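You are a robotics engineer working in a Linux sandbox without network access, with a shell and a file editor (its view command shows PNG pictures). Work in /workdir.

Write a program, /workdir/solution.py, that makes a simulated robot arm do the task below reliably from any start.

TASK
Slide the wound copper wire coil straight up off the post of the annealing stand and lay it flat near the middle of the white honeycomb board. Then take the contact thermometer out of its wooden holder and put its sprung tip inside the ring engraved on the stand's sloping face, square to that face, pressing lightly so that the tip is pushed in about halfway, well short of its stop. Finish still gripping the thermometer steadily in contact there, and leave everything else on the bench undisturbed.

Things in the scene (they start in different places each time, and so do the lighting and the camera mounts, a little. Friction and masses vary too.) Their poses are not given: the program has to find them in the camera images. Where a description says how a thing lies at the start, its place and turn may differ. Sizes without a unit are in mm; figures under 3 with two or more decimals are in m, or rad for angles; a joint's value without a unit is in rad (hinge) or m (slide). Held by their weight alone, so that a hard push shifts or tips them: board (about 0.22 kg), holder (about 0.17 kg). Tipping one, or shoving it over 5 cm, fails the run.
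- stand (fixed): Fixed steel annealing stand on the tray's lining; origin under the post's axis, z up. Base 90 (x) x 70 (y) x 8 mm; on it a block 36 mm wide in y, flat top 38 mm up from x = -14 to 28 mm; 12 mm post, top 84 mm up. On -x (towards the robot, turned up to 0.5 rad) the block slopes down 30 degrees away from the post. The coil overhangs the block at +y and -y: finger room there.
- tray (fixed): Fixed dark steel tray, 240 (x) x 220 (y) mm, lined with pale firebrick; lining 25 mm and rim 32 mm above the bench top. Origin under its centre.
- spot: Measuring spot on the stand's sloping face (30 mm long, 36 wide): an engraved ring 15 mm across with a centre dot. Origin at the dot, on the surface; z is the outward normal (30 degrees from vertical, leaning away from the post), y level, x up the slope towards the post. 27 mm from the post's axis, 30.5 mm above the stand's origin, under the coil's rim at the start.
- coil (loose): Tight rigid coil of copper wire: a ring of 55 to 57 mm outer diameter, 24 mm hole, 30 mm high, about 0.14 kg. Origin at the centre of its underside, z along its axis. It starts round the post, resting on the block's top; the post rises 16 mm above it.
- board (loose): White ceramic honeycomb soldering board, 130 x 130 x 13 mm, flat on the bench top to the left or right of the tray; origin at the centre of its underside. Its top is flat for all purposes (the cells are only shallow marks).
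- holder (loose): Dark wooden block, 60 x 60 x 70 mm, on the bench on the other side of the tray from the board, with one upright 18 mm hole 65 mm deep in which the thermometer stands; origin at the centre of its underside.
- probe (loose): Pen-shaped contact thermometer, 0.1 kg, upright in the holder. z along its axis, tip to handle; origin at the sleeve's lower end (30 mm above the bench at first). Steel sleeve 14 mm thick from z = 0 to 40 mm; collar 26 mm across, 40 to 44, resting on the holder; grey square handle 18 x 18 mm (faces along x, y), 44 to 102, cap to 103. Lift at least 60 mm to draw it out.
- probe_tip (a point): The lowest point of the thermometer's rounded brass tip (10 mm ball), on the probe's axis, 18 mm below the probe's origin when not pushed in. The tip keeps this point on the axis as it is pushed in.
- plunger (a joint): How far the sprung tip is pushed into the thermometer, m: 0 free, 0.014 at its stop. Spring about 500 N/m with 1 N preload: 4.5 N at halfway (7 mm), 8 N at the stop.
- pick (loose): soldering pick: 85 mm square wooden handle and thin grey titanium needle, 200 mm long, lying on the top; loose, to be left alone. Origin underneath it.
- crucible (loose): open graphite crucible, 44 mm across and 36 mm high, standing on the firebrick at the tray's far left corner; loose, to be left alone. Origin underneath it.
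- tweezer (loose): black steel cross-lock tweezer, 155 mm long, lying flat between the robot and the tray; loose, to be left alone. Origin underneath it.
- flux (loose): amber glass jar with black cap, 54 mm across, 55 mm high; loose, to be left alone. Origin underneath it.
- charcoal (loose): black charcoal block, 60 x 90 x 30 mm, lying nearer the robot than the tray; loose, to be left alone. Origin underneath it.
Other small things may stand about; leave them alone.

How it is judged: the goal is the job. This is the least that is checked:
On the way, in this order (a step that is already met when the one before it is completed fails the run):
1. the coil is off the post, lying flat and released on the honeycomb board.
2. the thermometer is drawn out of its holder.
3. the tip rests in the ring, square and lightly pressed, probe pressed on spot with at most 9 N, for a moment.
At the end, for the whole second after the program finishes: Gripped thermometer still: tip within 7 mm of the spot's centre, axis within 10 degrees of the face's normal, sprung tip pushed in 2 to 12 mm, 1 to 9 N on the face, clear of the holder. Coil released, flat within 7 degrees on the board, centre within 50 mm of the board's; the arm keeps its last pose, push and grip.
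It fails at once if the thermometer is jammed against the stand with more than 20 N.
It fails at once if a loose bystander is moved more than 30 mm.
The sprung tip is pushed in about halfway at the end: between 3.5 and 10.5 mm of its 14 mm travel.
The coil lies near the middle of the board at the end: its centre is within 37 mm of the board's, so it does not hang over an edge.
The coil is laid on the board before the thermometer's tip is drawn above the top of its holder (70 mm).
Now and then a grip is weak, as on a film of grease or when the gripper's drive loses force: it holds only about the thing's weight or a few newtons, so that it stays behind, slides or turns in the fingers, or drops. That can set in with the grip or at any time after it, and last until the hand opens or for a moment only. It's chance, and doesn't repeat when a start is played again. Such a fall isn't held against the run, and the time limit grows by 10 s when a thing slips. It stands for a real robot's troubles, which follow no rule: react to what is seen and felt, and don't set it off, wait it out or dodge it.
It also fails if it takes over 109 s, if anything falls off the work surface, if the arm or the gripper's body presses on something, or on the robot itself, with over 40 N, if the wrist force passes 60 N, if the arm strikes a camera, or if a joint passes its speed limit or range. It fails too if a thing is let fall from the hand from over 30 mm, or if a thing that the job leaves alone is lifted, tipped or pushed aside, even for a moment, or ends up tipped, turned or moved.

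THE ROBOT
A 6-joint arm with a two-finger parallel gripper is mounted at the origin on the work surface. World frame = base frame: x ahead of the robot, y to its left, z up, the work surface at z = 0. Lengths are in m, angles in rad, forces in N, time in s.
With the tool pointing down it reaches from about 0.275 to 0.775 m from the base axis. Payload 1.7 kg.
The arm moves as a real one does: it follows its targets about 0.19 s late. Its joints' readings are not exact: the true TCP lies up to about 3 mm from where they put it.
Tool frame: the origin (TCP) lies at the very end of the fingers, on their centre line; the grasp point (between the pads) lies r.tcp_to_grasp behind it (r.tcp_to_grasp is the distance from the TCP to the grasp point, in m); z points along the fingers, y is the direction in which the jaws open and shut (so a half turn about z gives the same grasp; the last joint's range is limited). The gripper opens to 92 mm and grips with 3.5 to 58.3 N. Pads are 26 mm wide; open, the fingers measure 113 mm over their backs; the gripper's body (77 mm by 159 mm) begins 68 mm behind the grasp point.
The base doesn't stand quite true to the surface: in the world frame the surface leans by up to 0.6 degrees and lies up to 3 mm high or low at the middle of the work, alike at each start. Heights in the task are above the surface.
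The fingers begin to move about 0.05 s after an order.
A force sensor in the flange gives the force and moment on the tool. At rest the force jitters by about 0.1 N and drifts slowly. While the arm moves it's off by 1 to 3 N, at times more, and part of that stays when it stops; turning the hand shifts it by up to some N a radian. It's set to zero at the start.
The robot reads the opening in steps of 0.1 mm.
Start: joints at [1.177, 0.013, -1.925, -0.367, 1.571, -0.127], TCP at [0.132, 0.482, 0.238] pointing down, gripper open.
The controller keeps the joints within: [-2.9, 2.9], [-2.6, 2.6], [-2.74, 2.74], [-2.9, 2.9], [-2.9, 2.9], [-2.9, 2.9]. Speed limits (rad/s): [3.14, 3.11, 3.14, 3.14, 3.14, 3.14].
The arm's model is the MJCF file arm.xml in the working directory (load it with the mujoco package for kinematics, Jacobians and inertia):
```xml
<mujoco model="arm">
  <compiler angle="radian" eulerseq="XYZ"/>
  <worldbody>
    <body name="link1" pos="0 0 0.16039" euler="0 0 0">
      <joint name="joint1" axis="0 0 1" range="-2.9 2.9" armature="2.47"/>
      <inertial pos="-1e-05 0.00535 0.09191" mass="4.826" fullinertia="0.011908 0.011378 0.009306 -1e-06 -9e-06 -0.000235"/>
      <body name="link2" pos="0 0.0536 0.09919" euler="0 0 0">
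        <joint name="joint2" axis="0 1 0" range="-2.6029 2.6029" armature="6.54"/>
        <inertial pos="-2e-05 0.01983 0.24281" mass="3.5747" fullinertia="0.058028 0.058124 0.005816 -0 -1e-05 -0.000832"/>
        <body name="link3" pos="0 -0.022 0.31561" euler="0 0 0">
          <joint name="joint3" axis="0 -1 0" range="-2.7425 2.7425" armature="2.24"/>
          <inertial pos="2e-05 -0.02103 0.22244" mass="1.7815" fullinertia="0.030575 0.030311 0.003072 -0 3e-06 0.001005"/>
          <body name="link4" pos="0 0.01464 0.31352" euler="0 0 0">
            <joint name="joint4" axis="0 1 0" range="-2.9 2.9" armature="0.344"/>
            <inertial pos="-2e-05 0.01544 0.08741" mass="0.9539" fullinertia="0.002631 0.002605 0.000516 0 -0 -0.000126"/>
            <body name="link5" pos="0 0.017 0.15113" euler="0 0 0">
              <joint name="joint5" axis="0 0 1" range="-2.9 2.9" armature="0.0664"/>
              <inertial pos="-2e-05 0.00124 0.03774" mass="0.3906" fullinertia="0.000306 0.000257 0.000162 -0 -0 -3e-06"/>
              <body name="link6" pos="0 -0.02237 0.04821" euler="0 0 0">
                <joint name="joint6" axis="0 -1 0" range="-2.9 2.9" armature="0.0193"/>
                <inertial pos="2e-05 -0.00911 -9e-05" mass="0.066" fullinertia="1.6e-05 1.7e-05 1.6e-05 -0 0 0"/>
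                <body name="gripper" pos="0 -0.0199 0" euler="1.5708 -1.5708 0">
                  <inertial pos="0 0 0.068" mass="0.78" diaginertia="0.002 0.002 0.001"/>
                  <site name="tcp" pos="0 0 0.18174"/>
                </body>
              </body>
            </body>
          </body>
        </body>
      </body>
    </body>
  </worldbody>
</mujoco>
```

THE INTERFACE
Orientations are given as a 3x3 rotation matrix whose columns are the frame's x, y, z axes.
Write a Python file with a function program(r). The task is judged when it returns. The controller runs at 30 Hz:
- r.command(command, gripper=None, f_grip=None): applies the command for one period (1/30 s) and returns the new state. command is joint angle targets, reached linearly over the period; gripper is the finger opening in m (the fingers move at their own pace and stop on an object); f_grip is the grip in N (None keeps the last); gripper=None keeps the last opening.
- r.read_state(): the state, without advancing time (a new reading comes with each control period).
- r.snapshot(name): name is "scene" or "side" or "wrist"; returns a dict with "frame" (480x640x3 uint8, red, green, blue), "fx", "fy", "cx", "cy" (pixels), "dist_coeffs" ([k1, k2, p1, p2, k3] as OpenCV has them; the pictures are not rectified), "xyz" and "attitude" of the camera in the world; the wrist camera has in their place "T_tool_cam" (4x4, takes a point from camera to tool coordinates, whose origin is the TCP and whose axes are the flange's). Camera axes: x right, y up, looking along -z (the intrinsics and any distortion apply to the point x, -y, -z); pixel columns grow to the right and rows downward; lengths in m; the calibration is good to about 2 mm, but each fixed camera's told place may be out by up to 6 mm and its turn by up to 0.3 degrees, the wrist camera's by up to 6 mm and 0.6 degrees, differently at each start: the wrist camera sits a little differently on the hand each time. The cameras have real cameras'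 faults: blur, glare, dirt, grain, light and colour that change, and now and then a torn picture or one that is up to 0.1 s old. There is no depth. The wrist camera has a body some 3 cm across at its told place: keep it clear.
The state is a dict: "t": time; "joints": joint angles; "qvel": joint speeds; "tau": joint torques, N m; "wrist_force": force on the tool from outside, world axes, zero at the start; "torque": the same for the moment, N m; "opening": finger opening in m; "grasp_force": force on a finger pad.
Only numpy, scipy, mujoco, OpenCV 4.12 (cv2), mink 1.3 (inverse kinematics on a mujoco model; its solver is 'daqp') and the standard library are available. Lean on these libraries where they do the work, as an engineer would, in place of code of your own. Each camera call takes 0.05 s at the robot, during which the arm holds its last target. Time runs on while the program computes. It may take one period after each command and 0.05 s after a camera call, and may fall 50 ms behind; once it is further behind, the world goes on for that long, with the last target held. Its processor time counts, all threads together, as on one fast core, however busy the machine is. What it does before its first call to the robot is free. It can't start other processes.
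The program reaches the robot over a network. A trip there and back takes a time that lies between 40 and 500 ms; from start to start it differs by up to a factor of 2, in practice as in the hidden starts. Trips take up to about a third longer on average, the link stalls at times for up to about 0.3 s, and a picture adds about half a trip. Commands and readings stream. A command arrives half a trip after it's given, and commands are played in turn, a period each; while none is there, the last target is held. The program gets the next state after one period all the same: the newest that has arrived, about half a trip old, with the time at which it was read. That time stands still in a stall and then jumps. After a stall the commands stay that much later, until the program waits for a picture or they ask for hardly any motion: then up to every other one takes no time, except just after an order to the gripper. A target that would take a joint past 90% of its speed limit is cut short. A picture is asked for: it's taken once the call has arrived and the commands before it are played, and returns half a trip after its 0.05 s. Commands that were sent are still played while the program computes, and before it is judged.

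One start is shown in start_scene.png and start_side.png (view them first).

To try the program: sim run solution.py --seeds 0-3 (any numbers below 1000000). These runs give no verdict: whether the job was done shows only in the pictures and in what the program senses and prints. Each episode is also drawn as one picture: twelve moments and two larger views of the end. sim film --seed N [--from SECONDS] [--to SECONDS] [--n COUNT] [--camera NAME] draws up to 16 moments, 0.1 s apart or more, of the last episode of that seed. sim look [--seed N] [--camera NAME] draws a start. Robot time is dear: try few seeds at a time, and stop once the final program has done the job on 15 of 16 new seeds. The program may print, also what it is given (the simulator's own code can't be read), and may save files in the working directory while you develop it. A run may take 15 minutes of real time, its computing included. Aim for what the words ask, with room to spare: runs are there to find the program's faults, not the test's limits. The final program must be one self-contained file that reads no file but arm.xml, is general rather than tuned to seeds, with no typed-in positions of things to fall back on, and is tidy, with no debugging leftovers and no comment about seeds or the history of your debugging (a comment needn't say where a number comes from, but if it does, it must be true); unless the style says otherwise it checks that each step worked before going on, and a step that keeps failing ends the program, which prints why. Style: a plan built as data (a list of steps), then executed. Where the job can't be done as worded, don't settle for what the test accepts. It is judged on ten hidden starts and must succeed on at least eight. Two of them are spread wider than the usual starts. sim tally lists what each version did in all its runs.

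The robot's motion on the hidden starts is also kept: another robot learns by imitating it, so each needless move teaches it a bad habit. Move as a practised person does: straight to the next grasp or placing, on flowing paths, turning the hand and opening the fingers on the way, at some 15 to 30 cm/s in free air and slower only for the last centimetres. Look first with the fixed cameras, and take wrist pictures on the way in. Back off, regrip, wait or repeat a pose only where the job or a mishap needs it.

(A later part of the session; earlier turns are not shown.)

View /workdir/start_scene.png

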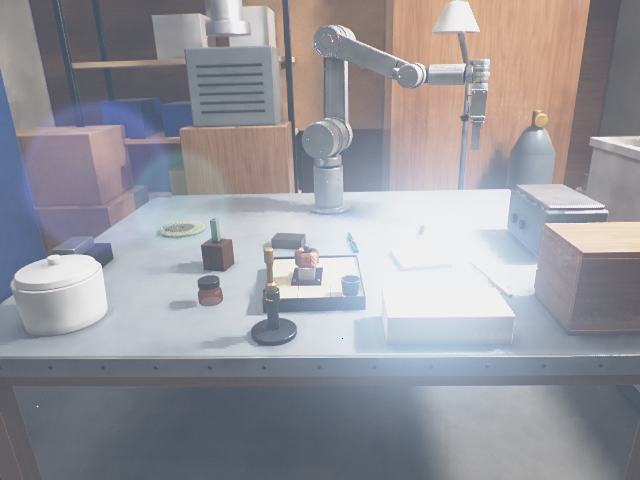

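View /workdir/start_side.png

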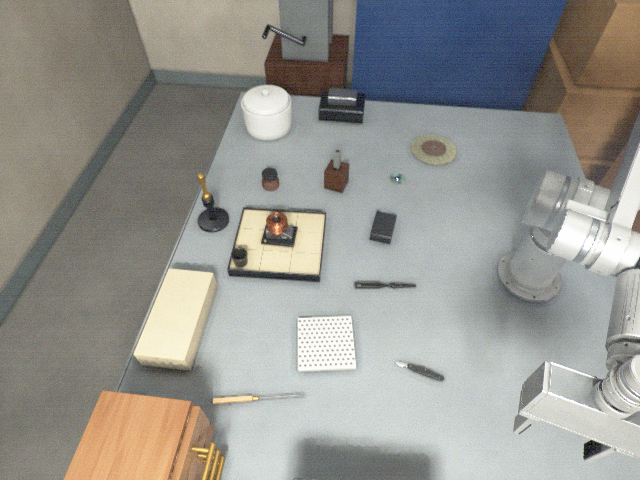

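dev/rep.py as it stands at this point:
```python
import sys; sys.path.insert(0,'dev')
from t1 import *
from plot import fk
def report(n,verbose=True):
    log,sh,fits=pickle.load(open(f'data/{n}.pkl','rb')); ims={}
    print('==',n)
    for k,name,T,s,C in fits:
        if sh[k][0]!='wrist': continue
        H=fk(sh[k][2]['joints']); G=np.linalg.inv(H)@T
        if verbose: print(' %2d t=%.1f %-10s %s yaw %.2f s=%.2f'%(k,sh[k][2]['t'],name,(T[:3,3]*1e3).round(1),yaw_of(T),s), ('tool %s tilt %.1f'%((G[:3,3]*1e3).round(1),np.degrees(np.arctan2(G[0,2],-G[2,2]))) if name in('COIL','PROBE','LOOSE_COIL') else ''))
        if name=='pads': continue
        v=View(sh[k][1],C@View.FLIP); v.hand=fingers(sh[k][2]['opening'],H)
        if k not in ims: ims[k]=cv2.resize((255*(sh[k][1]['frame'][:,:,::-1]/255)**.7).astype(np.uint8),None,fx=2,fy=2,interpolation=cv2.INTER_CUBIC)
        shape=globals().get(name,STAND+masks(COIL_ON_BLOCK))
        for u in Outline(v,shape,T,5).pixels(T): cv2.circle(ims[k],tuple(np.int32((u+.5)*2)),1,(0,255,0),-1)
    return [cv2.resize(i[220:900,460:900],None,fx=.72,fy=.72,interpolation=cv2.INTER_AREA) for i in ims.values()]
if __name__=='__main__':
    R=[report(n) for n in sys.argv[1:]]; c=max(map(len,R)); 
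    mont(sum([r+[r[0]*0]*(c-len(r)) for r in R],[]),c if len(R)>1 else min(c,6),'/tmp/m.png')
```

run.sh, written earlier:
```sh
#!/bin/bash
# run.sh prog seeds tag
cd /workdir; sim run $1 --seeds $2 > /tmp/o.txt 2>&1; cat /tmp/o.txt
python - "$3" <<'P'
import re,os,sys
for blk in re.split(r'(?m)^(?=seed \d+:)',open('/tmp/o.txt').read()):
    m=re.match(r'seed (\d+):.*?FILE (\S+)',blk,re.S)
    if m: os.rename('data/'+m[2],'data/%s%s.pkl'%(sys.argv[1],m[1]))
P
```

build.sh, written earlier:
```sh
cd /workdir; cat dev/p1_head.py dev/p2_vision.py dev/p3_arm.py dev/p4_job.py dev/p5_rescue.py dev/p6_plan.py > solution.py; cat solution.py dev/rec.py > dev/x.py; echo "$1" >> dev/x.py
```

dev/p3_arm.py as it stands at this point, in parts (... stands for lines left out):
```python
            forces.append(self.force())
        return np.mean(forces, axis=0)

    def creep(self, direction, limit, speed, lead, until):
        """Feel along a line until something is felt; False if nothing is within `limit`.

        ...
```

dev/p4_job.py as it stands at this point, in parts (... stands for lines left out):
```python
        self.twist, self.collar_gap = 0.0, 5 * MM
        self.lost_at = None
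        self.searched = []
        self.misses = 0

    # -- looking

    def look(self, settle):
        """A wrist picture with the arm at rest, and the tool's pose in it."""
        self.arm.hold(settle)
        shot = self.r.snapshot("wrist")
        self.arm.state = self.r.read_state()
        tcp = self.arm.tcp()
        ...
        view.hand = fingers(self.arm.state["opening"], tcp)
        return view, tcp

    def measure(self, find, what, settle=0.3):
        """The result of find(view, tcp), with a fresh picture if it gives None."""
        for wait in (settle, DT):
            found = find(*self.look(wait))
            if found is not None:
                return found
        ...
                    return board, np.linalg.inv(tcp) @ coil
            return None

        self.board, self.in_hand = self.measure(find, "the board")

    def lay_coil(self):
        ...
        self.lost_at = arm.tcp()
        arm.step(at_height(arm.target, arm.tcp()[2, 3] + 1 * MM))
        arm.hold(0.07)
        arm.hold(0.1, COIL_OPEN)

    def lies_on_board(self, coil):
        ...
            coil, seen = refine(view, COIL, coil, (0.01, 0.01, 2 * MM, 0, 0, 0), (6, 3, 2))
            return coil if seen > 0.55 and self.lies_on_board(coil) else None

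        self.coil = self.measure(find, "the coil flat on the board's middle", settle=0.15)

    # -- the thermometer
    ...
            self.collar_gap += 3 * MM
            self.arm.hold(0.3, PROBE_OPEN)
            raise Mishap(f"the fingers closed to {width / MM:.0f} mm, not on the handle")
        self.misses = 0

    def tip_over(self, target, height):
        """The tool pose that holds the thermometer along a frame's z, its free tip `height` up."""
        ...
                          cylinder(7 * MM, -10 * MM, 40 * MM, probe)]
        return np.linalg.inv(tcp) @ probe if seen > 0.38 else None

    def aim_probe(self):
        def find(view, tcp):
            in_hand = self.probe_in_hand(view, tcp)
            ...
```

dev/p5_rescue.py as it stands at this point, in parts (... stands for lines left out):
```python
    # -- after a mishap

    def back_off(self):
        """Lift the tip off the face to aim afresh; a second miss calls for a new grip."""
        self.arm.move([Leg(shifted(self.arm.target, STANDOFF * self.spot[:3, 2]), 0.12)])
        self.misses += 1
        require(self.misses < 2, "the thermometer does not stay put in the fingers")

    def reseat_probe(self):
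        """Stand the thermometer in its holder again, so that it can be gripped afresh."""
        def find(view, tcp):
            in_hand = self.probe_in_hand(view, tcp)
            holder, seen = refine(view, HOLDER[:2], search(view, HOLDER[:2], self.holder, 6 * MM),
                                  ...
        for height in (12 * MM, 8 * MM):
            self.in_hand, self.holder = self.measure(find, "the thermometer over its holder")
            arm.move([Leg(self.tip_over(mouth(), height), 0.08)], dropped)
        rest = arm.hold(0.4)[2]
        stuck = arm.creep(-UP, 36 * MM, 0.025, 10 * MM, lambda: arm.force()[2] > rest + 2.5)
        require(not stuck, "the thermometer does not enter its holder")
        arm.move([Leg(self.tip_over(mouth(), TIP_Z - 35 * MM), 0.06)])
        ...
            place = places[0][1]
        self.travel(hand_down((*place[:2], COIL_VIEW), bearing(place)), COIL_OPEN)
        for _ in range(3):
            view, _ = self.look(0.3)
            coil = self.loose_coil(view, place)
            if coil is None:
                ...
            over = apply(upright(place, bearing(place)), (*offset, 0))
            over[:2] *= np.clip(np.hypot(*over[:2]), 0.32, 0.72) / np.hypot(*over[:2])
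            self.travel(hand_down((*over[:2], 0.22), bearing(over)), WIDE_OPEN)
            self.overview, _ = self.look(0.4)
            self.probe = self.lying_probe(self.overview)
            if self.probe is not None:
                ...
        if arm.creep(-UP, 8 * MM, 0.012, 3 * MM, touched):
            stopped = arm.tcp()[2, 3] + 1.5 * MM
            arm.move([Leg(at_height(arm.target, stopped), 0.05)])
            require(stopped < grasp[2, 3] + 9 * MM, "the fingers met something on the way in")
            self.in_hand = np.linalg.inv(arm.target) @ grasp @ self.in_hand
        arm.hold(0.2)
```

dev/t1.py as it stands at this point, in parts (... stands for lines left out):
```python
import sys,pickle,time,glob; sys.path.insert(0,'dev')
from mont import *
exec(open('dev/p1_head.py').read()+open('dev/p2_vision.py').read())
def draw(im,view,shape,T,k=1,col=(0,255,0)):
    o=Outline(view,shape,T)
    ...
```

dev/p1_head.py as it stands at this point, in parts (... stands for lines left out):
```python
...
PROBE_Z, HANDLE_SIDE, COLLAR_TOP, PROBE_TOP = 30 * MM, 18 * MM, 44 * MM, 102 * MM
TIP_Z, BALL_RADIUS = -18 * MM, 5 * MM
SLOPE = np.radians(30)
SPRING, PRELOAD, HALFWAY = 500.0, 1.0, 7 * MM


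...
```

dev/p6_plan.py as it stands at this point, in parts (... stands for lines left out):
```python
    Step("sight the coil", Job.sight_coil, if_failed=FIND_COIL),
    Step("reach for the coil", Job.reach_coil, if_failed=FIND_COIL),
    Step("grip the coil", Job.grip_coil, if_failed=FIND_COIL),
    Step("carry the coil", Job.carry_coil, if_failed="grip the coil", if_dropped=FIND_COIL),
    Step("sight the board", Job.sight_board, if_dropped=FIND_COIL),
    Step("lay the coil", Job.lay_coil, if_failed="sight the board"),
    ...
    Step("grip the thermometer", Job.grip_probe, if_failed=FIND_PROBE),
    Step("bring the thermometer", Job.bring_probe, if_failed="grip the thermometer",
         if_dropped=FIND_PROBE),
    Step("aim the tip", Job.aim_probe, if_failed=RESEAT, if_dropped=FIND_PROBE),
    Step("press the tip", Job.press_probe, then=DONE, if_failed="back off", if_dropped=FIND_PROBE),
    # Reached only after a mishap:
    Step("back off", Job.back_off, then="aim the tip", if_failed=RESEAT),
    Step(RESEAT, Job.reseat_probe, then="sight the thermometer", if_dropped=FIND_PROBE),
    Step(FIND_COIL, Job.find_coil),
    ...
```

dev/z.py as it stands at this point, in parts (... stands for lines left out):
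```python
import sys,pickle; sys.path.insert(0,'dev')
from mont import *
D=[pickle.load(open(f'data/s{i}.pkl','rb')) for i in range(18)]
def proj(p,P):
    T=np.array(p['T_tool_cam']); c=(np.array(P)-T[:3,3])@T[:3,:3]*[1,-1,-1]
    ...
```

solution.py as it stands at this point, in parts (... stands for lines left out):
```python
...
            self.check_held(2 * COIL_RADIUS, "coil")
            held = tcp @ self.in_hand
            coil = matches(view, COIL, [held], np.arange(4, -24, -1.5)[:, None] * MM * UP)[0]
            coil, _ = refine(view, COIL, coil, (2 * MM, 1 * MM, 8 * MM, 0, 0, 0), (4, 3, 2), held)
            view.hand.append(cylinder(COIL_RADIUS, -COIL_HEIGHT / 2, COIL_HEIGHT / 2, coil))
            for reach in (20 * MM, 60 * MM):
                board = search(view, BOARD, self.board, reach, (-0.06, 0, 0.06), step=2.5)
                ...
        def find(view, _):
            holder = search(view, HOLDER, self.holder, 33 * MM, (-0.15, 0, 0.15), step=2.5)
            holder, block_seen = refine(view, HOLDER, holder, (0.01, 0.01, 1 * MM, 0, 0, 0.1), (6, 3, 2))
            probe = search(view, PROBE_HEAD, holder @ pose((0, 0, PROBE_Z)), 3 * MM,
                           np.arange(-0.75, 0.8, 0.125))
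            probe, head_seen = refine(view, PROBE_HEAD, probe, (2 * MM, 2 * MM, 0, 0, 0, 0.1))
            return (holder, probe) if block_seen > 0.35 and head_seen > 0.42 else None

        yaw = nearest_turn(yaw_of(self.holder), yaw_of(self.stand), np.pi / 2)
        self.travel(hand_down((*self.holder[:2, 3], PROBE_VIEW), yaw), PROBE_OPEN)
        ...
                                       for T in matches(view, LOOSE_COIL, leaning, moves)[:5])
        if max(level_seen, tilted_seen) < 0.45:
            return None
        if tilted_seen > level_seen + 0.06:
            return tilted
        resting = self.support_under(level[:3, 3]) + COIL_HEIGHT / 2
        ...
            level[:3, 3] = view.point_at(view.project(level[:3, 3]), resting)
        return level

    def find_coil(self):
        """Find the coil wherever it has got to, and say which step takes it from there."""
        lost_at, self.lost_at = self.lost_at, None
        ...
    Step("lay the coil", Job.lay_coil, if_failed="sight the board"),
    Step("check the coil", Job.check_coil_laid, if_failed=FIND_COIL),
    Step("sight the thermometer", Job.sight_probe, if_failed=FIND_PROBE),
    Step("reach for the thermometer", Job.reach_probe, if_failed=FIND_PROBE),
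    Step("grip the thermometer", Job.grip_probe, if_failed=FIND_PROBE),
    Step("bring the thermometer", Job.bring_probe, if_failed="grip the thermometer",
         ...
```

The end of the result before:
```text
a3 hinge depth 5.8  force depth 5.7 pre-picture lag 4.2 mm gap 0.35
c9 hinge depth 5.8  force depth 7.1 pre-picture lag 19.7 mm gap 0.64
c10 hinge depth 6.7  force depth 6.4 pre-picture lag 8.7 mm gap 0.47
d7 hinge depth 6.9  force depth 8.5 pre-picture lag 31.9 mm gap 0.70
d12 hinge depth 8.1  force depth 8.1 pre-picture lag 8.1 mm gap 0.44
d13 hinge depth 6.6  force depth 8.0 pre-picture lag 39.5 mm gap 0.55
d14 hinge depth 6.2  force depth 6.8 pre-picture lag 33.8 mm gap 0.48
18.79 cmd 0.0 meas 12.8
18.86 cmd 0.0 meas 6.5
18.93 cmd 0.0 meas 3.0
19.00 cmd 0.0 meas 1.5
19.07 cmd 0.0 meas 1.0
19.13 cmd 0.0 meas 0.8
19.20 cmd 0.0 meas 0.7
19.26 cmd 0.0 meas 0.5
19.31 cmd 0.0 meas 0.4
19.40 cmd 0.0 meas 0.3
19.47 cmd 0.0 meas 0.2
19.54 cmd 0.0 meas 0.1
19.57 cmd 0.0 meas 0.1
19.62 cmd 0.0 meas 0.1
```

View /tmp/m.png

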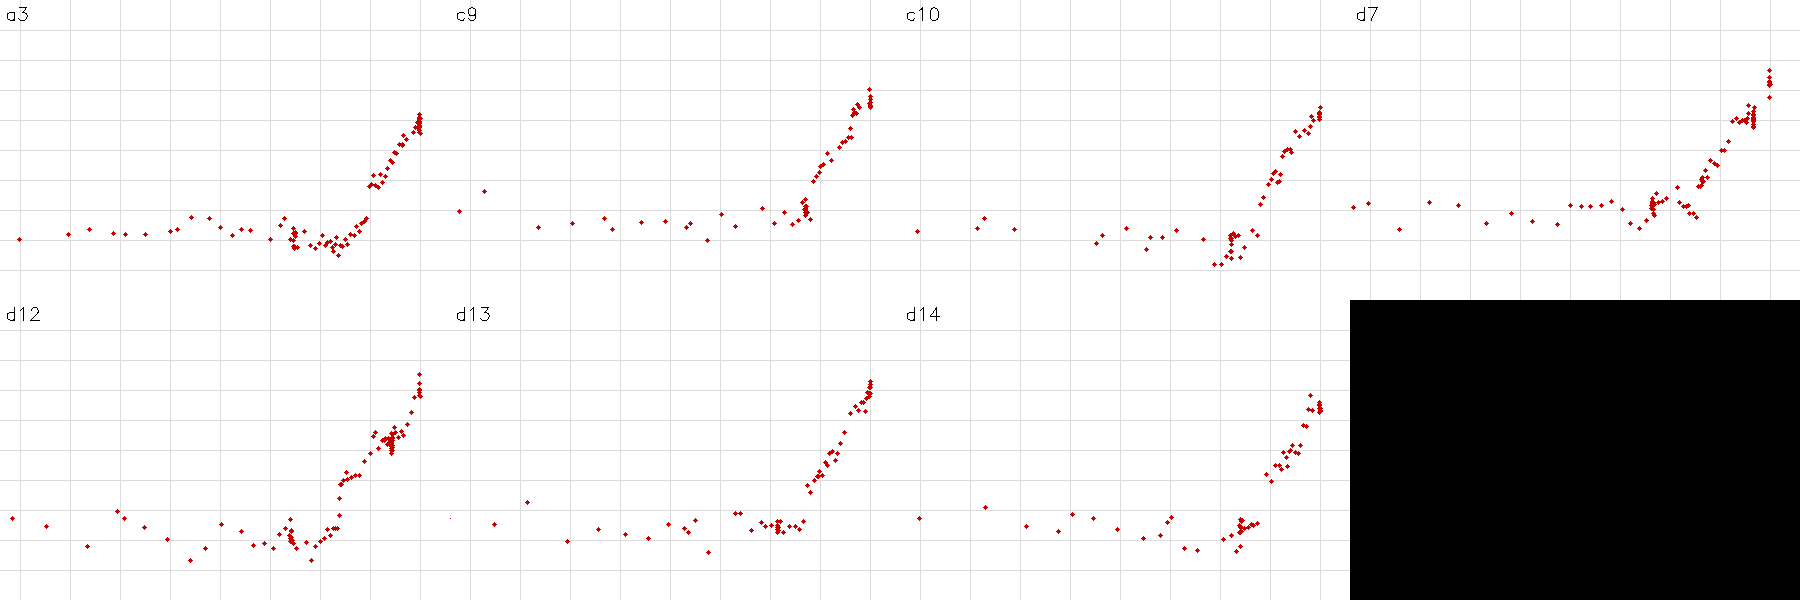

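```bash
cd /workdir; python - <<'E'
s=open('dev/p3_arm.py').read()
s=s.replace('''    def creep(self''','''    def settle(self, within):
        """Wait for the readings to come near the target; the link's delay lets the rest die away."""
        for _ in range(round(1.2 / DT)):
            self.step(self.target)
            if np.linalg.norm(self.tcp()[:3, 3] - self.target[:3, 3]) < within:
                break

    def creep(self''')
open('dev/p3_arm.py','w').write(s)
s=open('dev/p4_job.py').read()
s=s.replace('''    def look(self, settle):
        """A wrist picture with the arm at rest, and the tool's pose in it."""
        self.arm.hold(settle)
''','''    def look(self, within=3 * MM):
        """A wrist picture with the arm at rest, and the tool's pose in it."""
        self.arm.settle(within)
''')
s=s.replace('''what, settle=0.3):''','''what, within=3 * MM):''').replace('''        for wait in (settle, DT):
            found = find(*self.look(wait))''','''        for _ in range(2):
            found = find(*self.look(within))''')
s=s.replace('''            arm.hold(0.4)
            start = arm.target''','''            arm.settle(5 * MM)
            start = arm.target''').replace('''on the way in")
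        arm.hold(0.15)''','''on the way in")
        arm.settle(10 * MM)''')
s=s.replace('''arm.hold(0.1, COIL_OPEN)''','''arm.hold(0.25, COIL_OPEN)''').replace(''' middle", settle=0.15)''',''' middle", 6 * MM)''')
s=s.replace('self.measure(find, "the board")','self.measure(find, "the board", 5 * MM)')
a=s.index("    def aim_probe")
s=s[:a]+'''    def stand_in_view(self, view):
        """The stand's pose in a view past the thermometer, or None."""
        stand = search(view, STAND, self.stand, 7 * MM)
        stand, seen = refine(view, STAND, stand, (4 * MM, 4 * MM, 0, 0, 0, 0.01))
        return stand if seen > 0.4 else None

    def aim_probe(self):
        def find(view, tcp):
            in_hand, stand = self.probe_in_hand(view, tcp), self.stand_in_view(view)
            if stand is not None:
                self.stand = stand
            spot = self.stand @ SPOT_ON_STAND
            ring = search(view, RING, spot, (6 if stand is None else 4) * MM, step=0.7)
            ring, seen = refine(view, RING, ring, (2 * MM, 2 * MM, 0, 0, 0, 0), (2, 1.5))
            if in_hand is None or (seen < 0.4 and stand is None):
                return None
            return in_hand, ring if seen >= 0.4 else spot

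        in_hand, self.spot = self.measure(find, "the thermometer and the ring", 2.5 * MM)
        turned = np.degrees(angle_between(in_hand[:3, 2], self.in_hand[:3, 2]))
        self.in_hand = in_hand
        require(turned < 20, f"the thermometer has turned {turned:.0f} degrees in the fingers")
        if turned > 5:
            self.arm.move([Leg(self.tip_over(self.spot, 30 * MM), 0.1)])
            self.arm.settle(3 * MM)

    def push(self, force):
        """How hard the tip presses, given a reading of the force sensor."""
        return force @ self.spot[:3, 2] - np.median(self.unloaded)

    def press_further(self, force):
        """Move along the normal by as much as brings the spring from `force` to halfway."""
        arm, normal = self.arm, self.spot[:3, 2]
        under_way = (arm.tcp()[:3, 3] - arm.target[:3, 3]) @ normal
        further = (HALFWAY_FORCE - force) / SPRING - under_way
        arm.move([Leg(shifted(arm.target, -further * normal), 0.015)])

    def press_probe(self):
        arm, normal = self.arm, self.spot[:3, 2]
        self.unloaded = [arm.force() @ normal]

        def pressed(limit):
            self.check_held(HANDLE_SIDE, "thermometer")
            if self.push(arm.force()) < PRELOAD:
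                self.unloaded.append(arm.force() @ normal)
            return self.push(arm.force()) > limit

        arm.move([Leg(self.tip_over(self.spot, 6 * MM), 0.08),
                  Leg(self.tip_over(self.spot, -3 * MM), 0.018, blend=5 * MM)],
                 until=lambda: pressed(HALFWAY_FORCE))
        require(arm.creep(-normal, 25 * MM, 0.012, 5.5 * MM, lambda: pressed(2.2)),
                "the tip did not meet the face")
        self.press_further(self.push(arm.force()))

    def check_contact(self):
        """See that the tip is in the ring and square, and trim the push if the feel is off."""
        def find(view, tcp):
            in_hand, stand = self.probe_in_hand(view, tcp), self.stand_in_view(view)
            if stand is not None:
                self.stand, self.spot = stand, stand @ np.linalg.inv(self.stand) @ self.spot
            return None if in_hand is None else (in_hand, np.linalg.inv(self.spot) @ tcp @ in_hand)

        for _ in range(10):
            self.in_hand, probe = self.measure(find, "the thermometer in the fingers", 1.5 * MM)
            force = self.push(self.arm.hold(0.25))
            self.check_held(HANDLE_SIDE, "thermometer")
            off = np.linalg.norm(probe[:3, 3] - probe[2, 3] / probe[2, 2] * probe[:3, 2])
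            lean = np.degrees(angle_between(probe[:3, 2], UP))
            state = f"the tip is {off / MM:.1f} mm from the dot and {lean:.1f} degrees off square"
            require(off < 4.5 * MM and lean < 6, state)
            if abs(force - HALFWAY_FORCE) < 0.8:
                print(f"{state}, pressed with {force:.1f} N")
                return
            self.press_further(force)
        raise Mishap(f"the push does not settle ({force:.1f} N)")

'''
s=s.replace("        self.misses = 0\n\n    # -- looking","        self.unloaded = []\n        self.misses = 0\n\n    # -- looking")
open('dev/p4_job.py','w').write(s)
s=open('dev/p1_head.py').read().replace("SPRING, PRELOAD, HALFWAY = 500.0, 1.0, 7 * MM","SPRING, PRELOAD, HALFWAY_FORCE = 500.0, 1.0, 4.5"); open('dev/p1_head.py','w').write(s)
s=open('dev/p5_rescue.py').read()
a=s.index("    def back_off"); b=s.index("    def reseat_probe")
s=s[:a]+'''    def back_off(self):
        """Lift the tip off the face and line it up afresh; repeated misses call for a new grip."""
        self.misses += 1
        self.arm.move([Leg(shifted(self.arm.target, 20 * MM * self.spot[:3, 2]), 0.08),
                       Leg(self.tip_over(self.spot, 18 * MM), 0.08, blend=8 * MM)])
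        require(self.misses < 3, "the thermometer does not stay put in the fingers")
        self.arm.settle(2 * MM)

'''+s[b:]
s=s.replace("self.look(0.3)","self.look()").replace("self.look(0.4)","self.look()")
open('dev/p5_rescue.py','w').write(s)
s=open('dev/p6_plan.py').read()
s=s.replace('''    Step("press the tip", Job.press_probe, then=DONE, if_failed="back off", if_dropped=FIND_PROBE),
''','''    Step("press the tip", Job.press_probe, if_failed="back off", if_dropped=FIND_PROBE),
    Step("check the contact", Job.check_contact, then=DONE, if_failed="back off",
         if_dropped=FIND_PROBE),
''').replace('then="aim the tip", if_failed=RESEAT','then="press the tip", if_failed=RESEAT')
open('dev/p6_plan.py','w').write(s)
E
cat > /tmp/force.py <<'E'
_once=set()
def _wrap(name,fn):
    st=next(s for s in PLAN if s.name==name); orig=st.action
    def act(job):
        if name in _once: return orig(job)
        _once.add(name); return fn(job,orig)
    st.action=act
def _side(job,orig):
    a=job.arm; c=(job.board[:3,3]*.45+job.stand[:3,3]*.55); c[1]=job.board[1,3]; c[0]=job.board[0,3]+.0; c[2]=.052
    g=upright(c,bearing(c)+1.35*np.sign(c[1]))@pitched(-1.25)@hand_down((0,0,-.0075),0)
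    if not a.reaches(g): g=upright(c,bearing(c)+1.6*np.sign(c[1]))@pitched(-1.25)@hand_down((0,0,-.0075),0)
    a.move([Leg(at_height(a.target,.17),.15),Leg(at_height(g,.17),.2,blend=.02),Leg(g,.1,blend=.01)]); a.settle(.002); a.hold(.5,.092)
    a.move([Leg(g@pose((0,0,-.06)),.1),Leg(at_height(hand_down(c,bearing(c)),.17),blend=.01)]); job.lost_at=a.target; raise Dropped('TEST side')
def _fail(job,orig): orig(job); raise Mishap('TEST')
_wrap("carry the coil",_side); _wrap("aim the tip",_fail); _wrap("check the contact",_fail)
E
sh dev/build.sh "$(cat /tmp/force.py)"; dev/run.sh dev/x.py 15-16 e; python dev/rep.py e15 e16 | grep -v " PROBE "
```

View /tmp/m.png

```text
seed 15: ran (57.64 s, 1.66 s of it while the program computed)
  peaks (forces smoothed over 0.04 s; joint_speed as a share of its limit): {'wrist_N': 12.76, 'joint_speed': 0.73}
  printed:
    14.1 s, carry the coil: TEST side
    33.9 s, aim the tip: TEST
    the tip is 1.2 mm from the dot and 0.1 degrees off square, pressed with 4.2 N
    52.7 s, check the contact: TEST
    the tip is 0.4 mm from the dot and 0.1 degrees off square, pressed with 4.1 N
    Done: the coil lies on the board and the thermometer is held in the ring.
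    FILE r_466122.pkl
seed 16: ran (60.62 s, 1.95 s of it while the program computed)
  peaks (forces smoothed over 0.04 s; joint_speed as a share of its limit): {'wrist_N': 5.68, 'joint_speed': 0.57}
  printed:
    14.4 s, carry the coil: TEST side
    35.5 s, aim the tip: TEST
    the tip is 1.5 mm from the dot and 0.4 degrees off square, pressed with 4.4 N
    55.4 s, check the contact: TEST
    the tip is 0.3 mm from the dot and 0.1 degrees off square, pressed with 4.2 N
    Done: the coil lies on the board and the thermometer is held in the ring.
    FILE r_488212.pkl
seed 15 drawn, picture: /workdir/pics/film_36_15.png
seed 16 drawn, picture: /workdir/pics/film_36_16.png
2 run
== e15
  2 t=1.1 pads       [ 1.6 -4.8 -2.8] yaw 0.00 s=0.93 
  3 t=4.8 stand      [555.3 -59.7  25. ] yaw -0.21 s=0.73 
  3 t=4.8 COIL       [557.4 -56.5  78. ] yaw -0.21 s=0.88 tool [ 4.7  2.3 87.3] tilt 0.0
  3 t=4.8 TRAY       [556.9 -31.4   0. ] yaw -0.09 s=0.81 
  6 t=16.5 LOOSE_COIL [431.8 204.3  10.2] yaw 0.00 s=0.40 tool [-12.3  -4.8 155.1] tilt 0.0
  6 t=16.5 LOOSE_COIL [436.3 204.1  30.2] yaw -1.05 s=0.52 tool [ -8.3  -2.7 135.1] tilt -11.9
  6 t=16.5 LOOSE_COIL [437.6 198.9  29.5] yaw -1.16 s=0.75 tool [ -9.3   2.6 135.8] tilt -54.7
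  6 t=16.5 LOOSE_COIL [437.7 198.9  29.6] yaw -1.16 s=0.75 tool [ -9.3   2.7 135.7] tilt 125.9
  6 t=16.5 LOOSE_COIL [437.4 207.1  34.6] yaw 1.50 s=0.56 tool [ -6.1  -4.9 130.7] tilt 49.9
  6 t=16.5 LOOSE_COIL [436.7 200.9  28.2] yaw -1.44 s=0.90 tool [ -9.3   0.4 137.1] tilt -85.6
  7 t=23.2 COIL       [430.6 222.5  47.7] yaw 1.85 s=0.64 tool [ 5.1  0.3 -7.4] tilt -44.7
  7 t=23.2 BOARD      [ 4.352e+02  2.130e+02 -2.000e-01] yaw 0.23 s=0.76 
  8 t=25.5 COIL       [435.  217.6  30.8] yaw 0.23 s=0.70 tool [  6.3   1.5 -12.6] tilt -44.7
  9 t=29.0 HOLDER     [ 4.266e+02 -3.165e+02  2.000e-01] yaw 0.38 s=0.88 
  9 t=29.0 PROBE_HEAD [ 427.6 -315.1   30.2] yaw 0.24 s=0.74 
 10 t=33.9 STAND      [554.8 -59.4  25. ] yaw -0.21 s=0.78 
 10 t=33.9 RING       [529.6 -53.6  56.2] yaw -0.21 s=0.89 
 11 t=37.1 pads       [ 4.233e+02 -3.127e+02  2.000e-01] yaw 0.39 s=0.88 
 12 t=38.3 pads       [ 4.242e+02 -3.127e+02  2.000e-01] yaw 0.39 s=0.88 
 13 t=44.5 HOLDER     [ 424.3 -314.3    0.5] yaw 0.38 s=0.86 
 13 t=44.5 PROBE_HEAD [ 423.6 -313.8   30.5] yaw -0.22 s=0.75 
 14 t=49.6 STAND      [555.2 -59.   25. ] yaw -0.20 s=0.77 
 14 t=49.6 RING       [529.8 -53.3  56.1] yaw -0.20 s=0.88 
 15 t=52.3 STAND      [556.3 -60.   25. ] yaw -0.20 s=0.87 
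 16 t=55.7 STAND      [556.1 -60.   25. ] yaw -0.20 s=0.86 
== e16
  2 t=1.3 pads       [-2.  -0.3 -2.4] yaw 0.00 s=0.91 
  3 t=5.1 stand      [664.5 -14.7  25. ] yaw -0.02 s=0.70 
  3 t=5.1 COIL       [667.7 -12.6  78. ] yaw -0.02 s=0.92 tool [-2.2 -2.5 87.5] tilt 0.0
  3 t=5.1 TRAY       [687.5 -16.8   0. ] yaw -0.00 s=0.82 
  6 t=16.9 LOOSE_COIL [ 571.7 -265.9    5.9] yaw 0.00 s=0.44 tool [-16.3   8.2 159. ] tilt -0.0
  6 t=16.9 LOOSE_COIL [ 578.5 -262.    26.8] yaw -1.65 s=0.83 tool [-11.7   1.8 138.1] tilt -93.9
  6 t=16.9 LOOSE_COIL [ 578.4 -262.    26.4] yaw -1.64 s=0.83 tool [-11.8   1.8 138.5] tilt 85.7
  6 t=16.9 LOOSE_COIL [ 580.  -258.5   29.7] yaw -1.52 s=0.53 tool [-11.8  -2.  135.2] tilt 57.6
  6 t=16.9 LOOSE_COIL [ 579.4 -263.9   31. ] yaw -1.63 s=0.72 tool [-10.1   3.2 133.9] tilt -101.0
  6 t=16.9 LOOSE_COIL [ 579.3 -263.    30.3] yaw -1.63 s=0.80 tool [-10.6   2.4 134.6] tilt 84.4
  7 t=23.9 COIL       [ 590.1 -280.3   47. ] yaw -1.72 s=0.14 tool [-1.6 -0.4 -2.4] tilt 44.4
  7 t=23.9 BOARD      [ 5.851e+02 -2.763e+02 -1.000e-01] yaw 0.07 s=0.97 
  8 t=26.2 COIL       [ 587.7 -259.9   30.6] yaw 0.07 s=0.95 tool [-10.7  -0.6 -16.9] tilt 44.4
  9 t=30.1 HOLDER     [590.6 320.5  -2.7] yaw -0.39 s=0.86 
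  9 t=30.1 PROBE_HEAD [591.5 321.4  27.3] yaw -0.14 s=0.80 
 10 t=35.5 STAND      [665.5 -15.   25. ] yaw -0.02 s=0.82 
 10 t=35.5 RING       [638.5 -14.   55.5] yaw -0.02 s=0.79 
 11 t=38.8 pads       [588.1 318.4  -2.7] yaw -0.38 s=0.88 
 12 t=40.5 pads       [588.7 318.8  -2.7] yaw -0.37 s=0.91 
 13 t=47.0 HOLDER     [588.6 319.5  -2.9] yaw -0.39 s=0.82 
 13 t=47.0 PROBE_HEAD [588.2 319.6  27.1] yaw -0.06 s=0.77 
 14 t=52.3 STAND      [665.8 -15.1  25. ] yaw -0.02 s=0.82 
 14 t=52.3 RING       [638.5 -14.1  55.3] yaw -0.02 s=0.81 
 15 t=55.0 STAND      [664.5 -14.8  25. ] yaw -0.02 s=0.83 
 16 t=58.7 STAND      [664.5 -14.7  25. ] yaw -0.02 s=0.82
```

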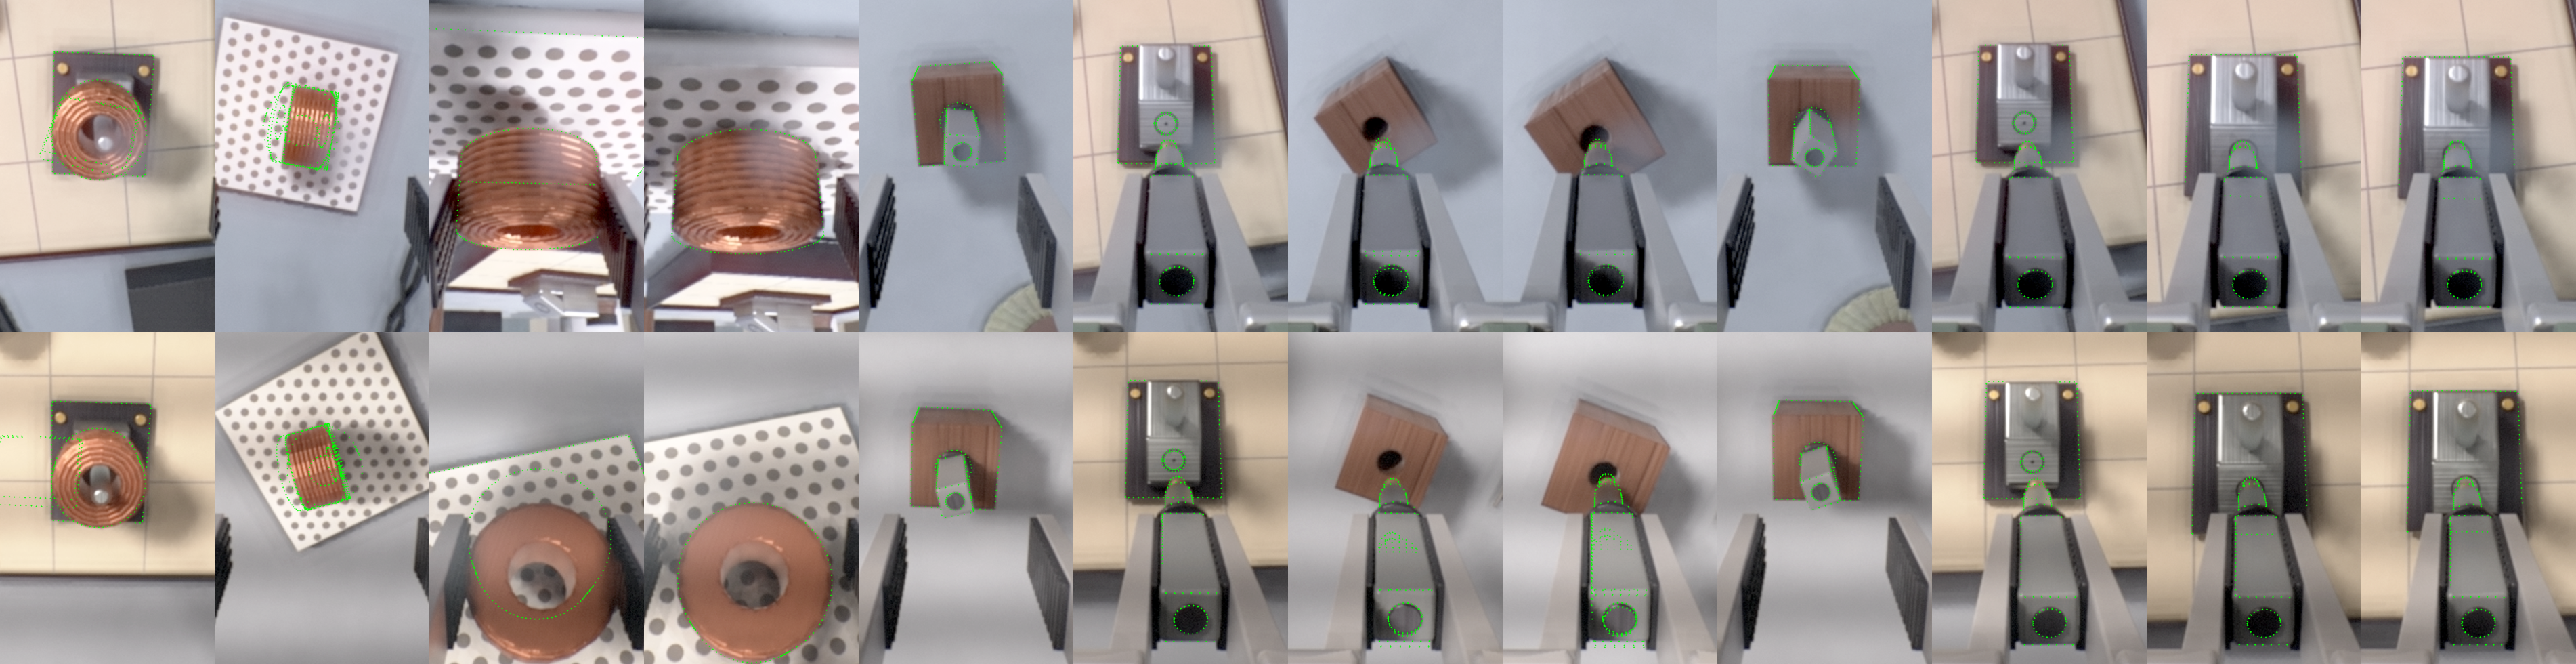

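```bash
cd /workdir; python - <<'E'
s=open('dev/p5_rescue.py').read()
a=s.index("        if tilted_seen > level_seen + 0.06:"); b=s.index("    def find_coil")
s=s[:a]+'''        coil = tilted if tilted_seen > level_seen + 0.06 else level
        # Its size in the picture is a poor guide to its height: go by what it rests on.
        upward = abs(coil[2, 2])
        resting = self.support_under(coil[:3, 3]) + COIL_HEIGHT / 2 * upward + COIL_RADIUS * np.sqrt(1 - min(upward, 1) ** 2)
        if abs(coil[2, 3] - resting) < 18 * MM:
            coil[:3, 3] = view.point_at(view.project(coil[:3, 3]), resting)
        return coil

'''+s[b:]
open('dev/p5_rescue.py','w').write(s)
s=open('dev/p4_job.py').read()
s=s.replace('''            coil, _ = refine(view, COIL, coil, (2 * MM, 1 * MM, 8 * MM, 0, 0, 0), (4, 3, 2), held)
''','''            coil, seen = refine(view, COIL, coil, (2 * MM, 1 * MM, 8 * MM, 0, 0, 0), (4, 3, 2), held)
            if seen < 0.4:
                moves = lattice(range(-14, 15, 2), range(-16, 25, 2)) * MM @ tcp[:3, [0, 2]].T
                coil, _ = refine(view, COIL, matches(view, COIL, [held], moves)[0], (4 * MM,) * 3 + (0,) * 3)
''')
s=s.replace(''' middle", 6 * MM)
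''',''' middle", 6 * MM)
        self.lost_at = None
''')
s=s.replace('''            return (holder, probe) if block_seen > 0.35 and head_seen > 0.42 else None
''','''            if block_seen > 0.35 and head_seen > 0.42:
                return holder, probe
            # Until it has been handled it can only be standing in the holder's hole.
            return (holder, standing) if block_seen > 0.45 and self.probe is None else None
''').replace('''            probe = search(view, PROBE_HEAD, holder @ pose((0, 0, PROBE_Z)), 3 * MM,
                           np.arange(-0.75, 0.8, 0.125))''','''            standing = holder @ pose((0, 0, PROBE_Z))
            probe = search(view, PROBE_HEAD, standing, 3 * MM, np.arange(-0.75, 0.8, 0.125))''')
open('dev/p4_job.py','w').write(s)
s=open('dev/p6_plan.py').read()
s=s.replace('Job.reach_probe, if_failed=FIND_PROBE','Job.reach_probe, if_failed="sight the thermometer"')
open('dev/p6_plan.py','w').write(s)
E
sh dev/build.sh; cat > dev/stress.py <<'E'
import sys,pickle,time,copy
exec(open('solution.py').read())
from multiprocessing import Pool
def sv(shots):
    j=Job.__new__(Job); j.fixed_views=lambda:[View(p) for p in shots]; j.survey_bench(); return j.stand,j.holder,j.board
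def one(i):
    rng=np.random.default_rng(i); out=[]
    d=pickle.load(open(f'data/s{i}.pkl','rb')); S=[d['side'][0],d['scene'][0]]; ref=sv(S)
    Y,X=np.mgrid[:480,:640]
    for mode in('dirt0','dirt1','dirt2','glare0','glare1','glare2','dark','over','blur','scene_glare'):
        S2=copy.deepcopy(S); k=1 if mode=='scene_glare' else 0; f=S2[k]['frame'].astype(float)
        t=ref[int(mode[-1]) if mode[-1].isdigit() else 1]; u=View(S2[k]).project(t[:3,3]+[0,0,.035])+rng.normal(0,4,2); r2=(X-u[0])**2+(Y-u[1])**2
        if 'dirt' in mode: a=.75*np.exp(-(r2/24**2)**2)[...,None]; f=f*(1-a)+a*f[150:400,200:450].mean((0,1))
        elif 'glare' in mode: a=.72*np.exp(-r2/90**2)[...,None]; f=f*(1-a)+a*np.array([235,245,255])
        elif mode=='dark': f=f*.45+rng.normal(0,5,f.shape)
        elif mode=='over': f=f*250/np.median(f[150:400,200:450])
        else: f=cv2.GaussianBlur(f,(0,0),1.3)
        S2[k]['frame']=np.uint8(np.clip(f+rng.normal(0,1.5,f.shape),0,255))
        try:
            e=[apart(a,b)*1e3 for a,b in zip(sv(S2),ref)]
            if max(e)>15: out.append((i,mode,np.round(e)))
        except Mishap as m: out.append((i,mode,str(m)))
    return out
if __name__=='__main__':
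    for o in Pool(4).map(one,range(18)):
        for x in o: print(x)
E
OMP_NUM_THREADS=1 python dev/stress.py
```

```text
(1, 'glare1', 'the fixed cameras cannot make out the holder')
(1, 'over', array([ 0.,  0., 30.]))
(3, 'glare1', 'the fixed cameras cannot make out the holder')
(4, 'glare1', 'the fixed cameras cannot make out the holder')
(4, 'glare2', 'the fixed cameras cannot make out the board')
(6, 'glare1', 'the fixed cameras cannot make out the holder')
(7, 'glare2', array([ 0.,  0., 19.]))
(8, 'glare1', array([ 0., 29.,  0.]))
(10, 'glare1', 'the fixed cameras cannot make out the holder')
(10, 'over', array([ 0.,  0., 18.]))
(11, 'dirt1', 'the fixed cameras cannot make out the holder')
(11, 'glare1', 'the fixed cameras cannot make out the holder')
(12, 'glare1', 'the fixed cameras cannot make out the holder')
(13, 'glare1', 'the fixed cameras cannot make out the holder')
(15, 'over', array([ 0.,  0., 21.]))
(16, 'glare1', 'the fixed cameras cannot make out the holder')
(16, 'over', array([ 1.,  0., 18.]))
(17, 'dirt1', 'the fixed cameras cannot make out the holder')
(17, 'glare1', 'the fixed cameras cannot make out the holder')
(17, 'over', array([ 0.,  0., 15.]))
```

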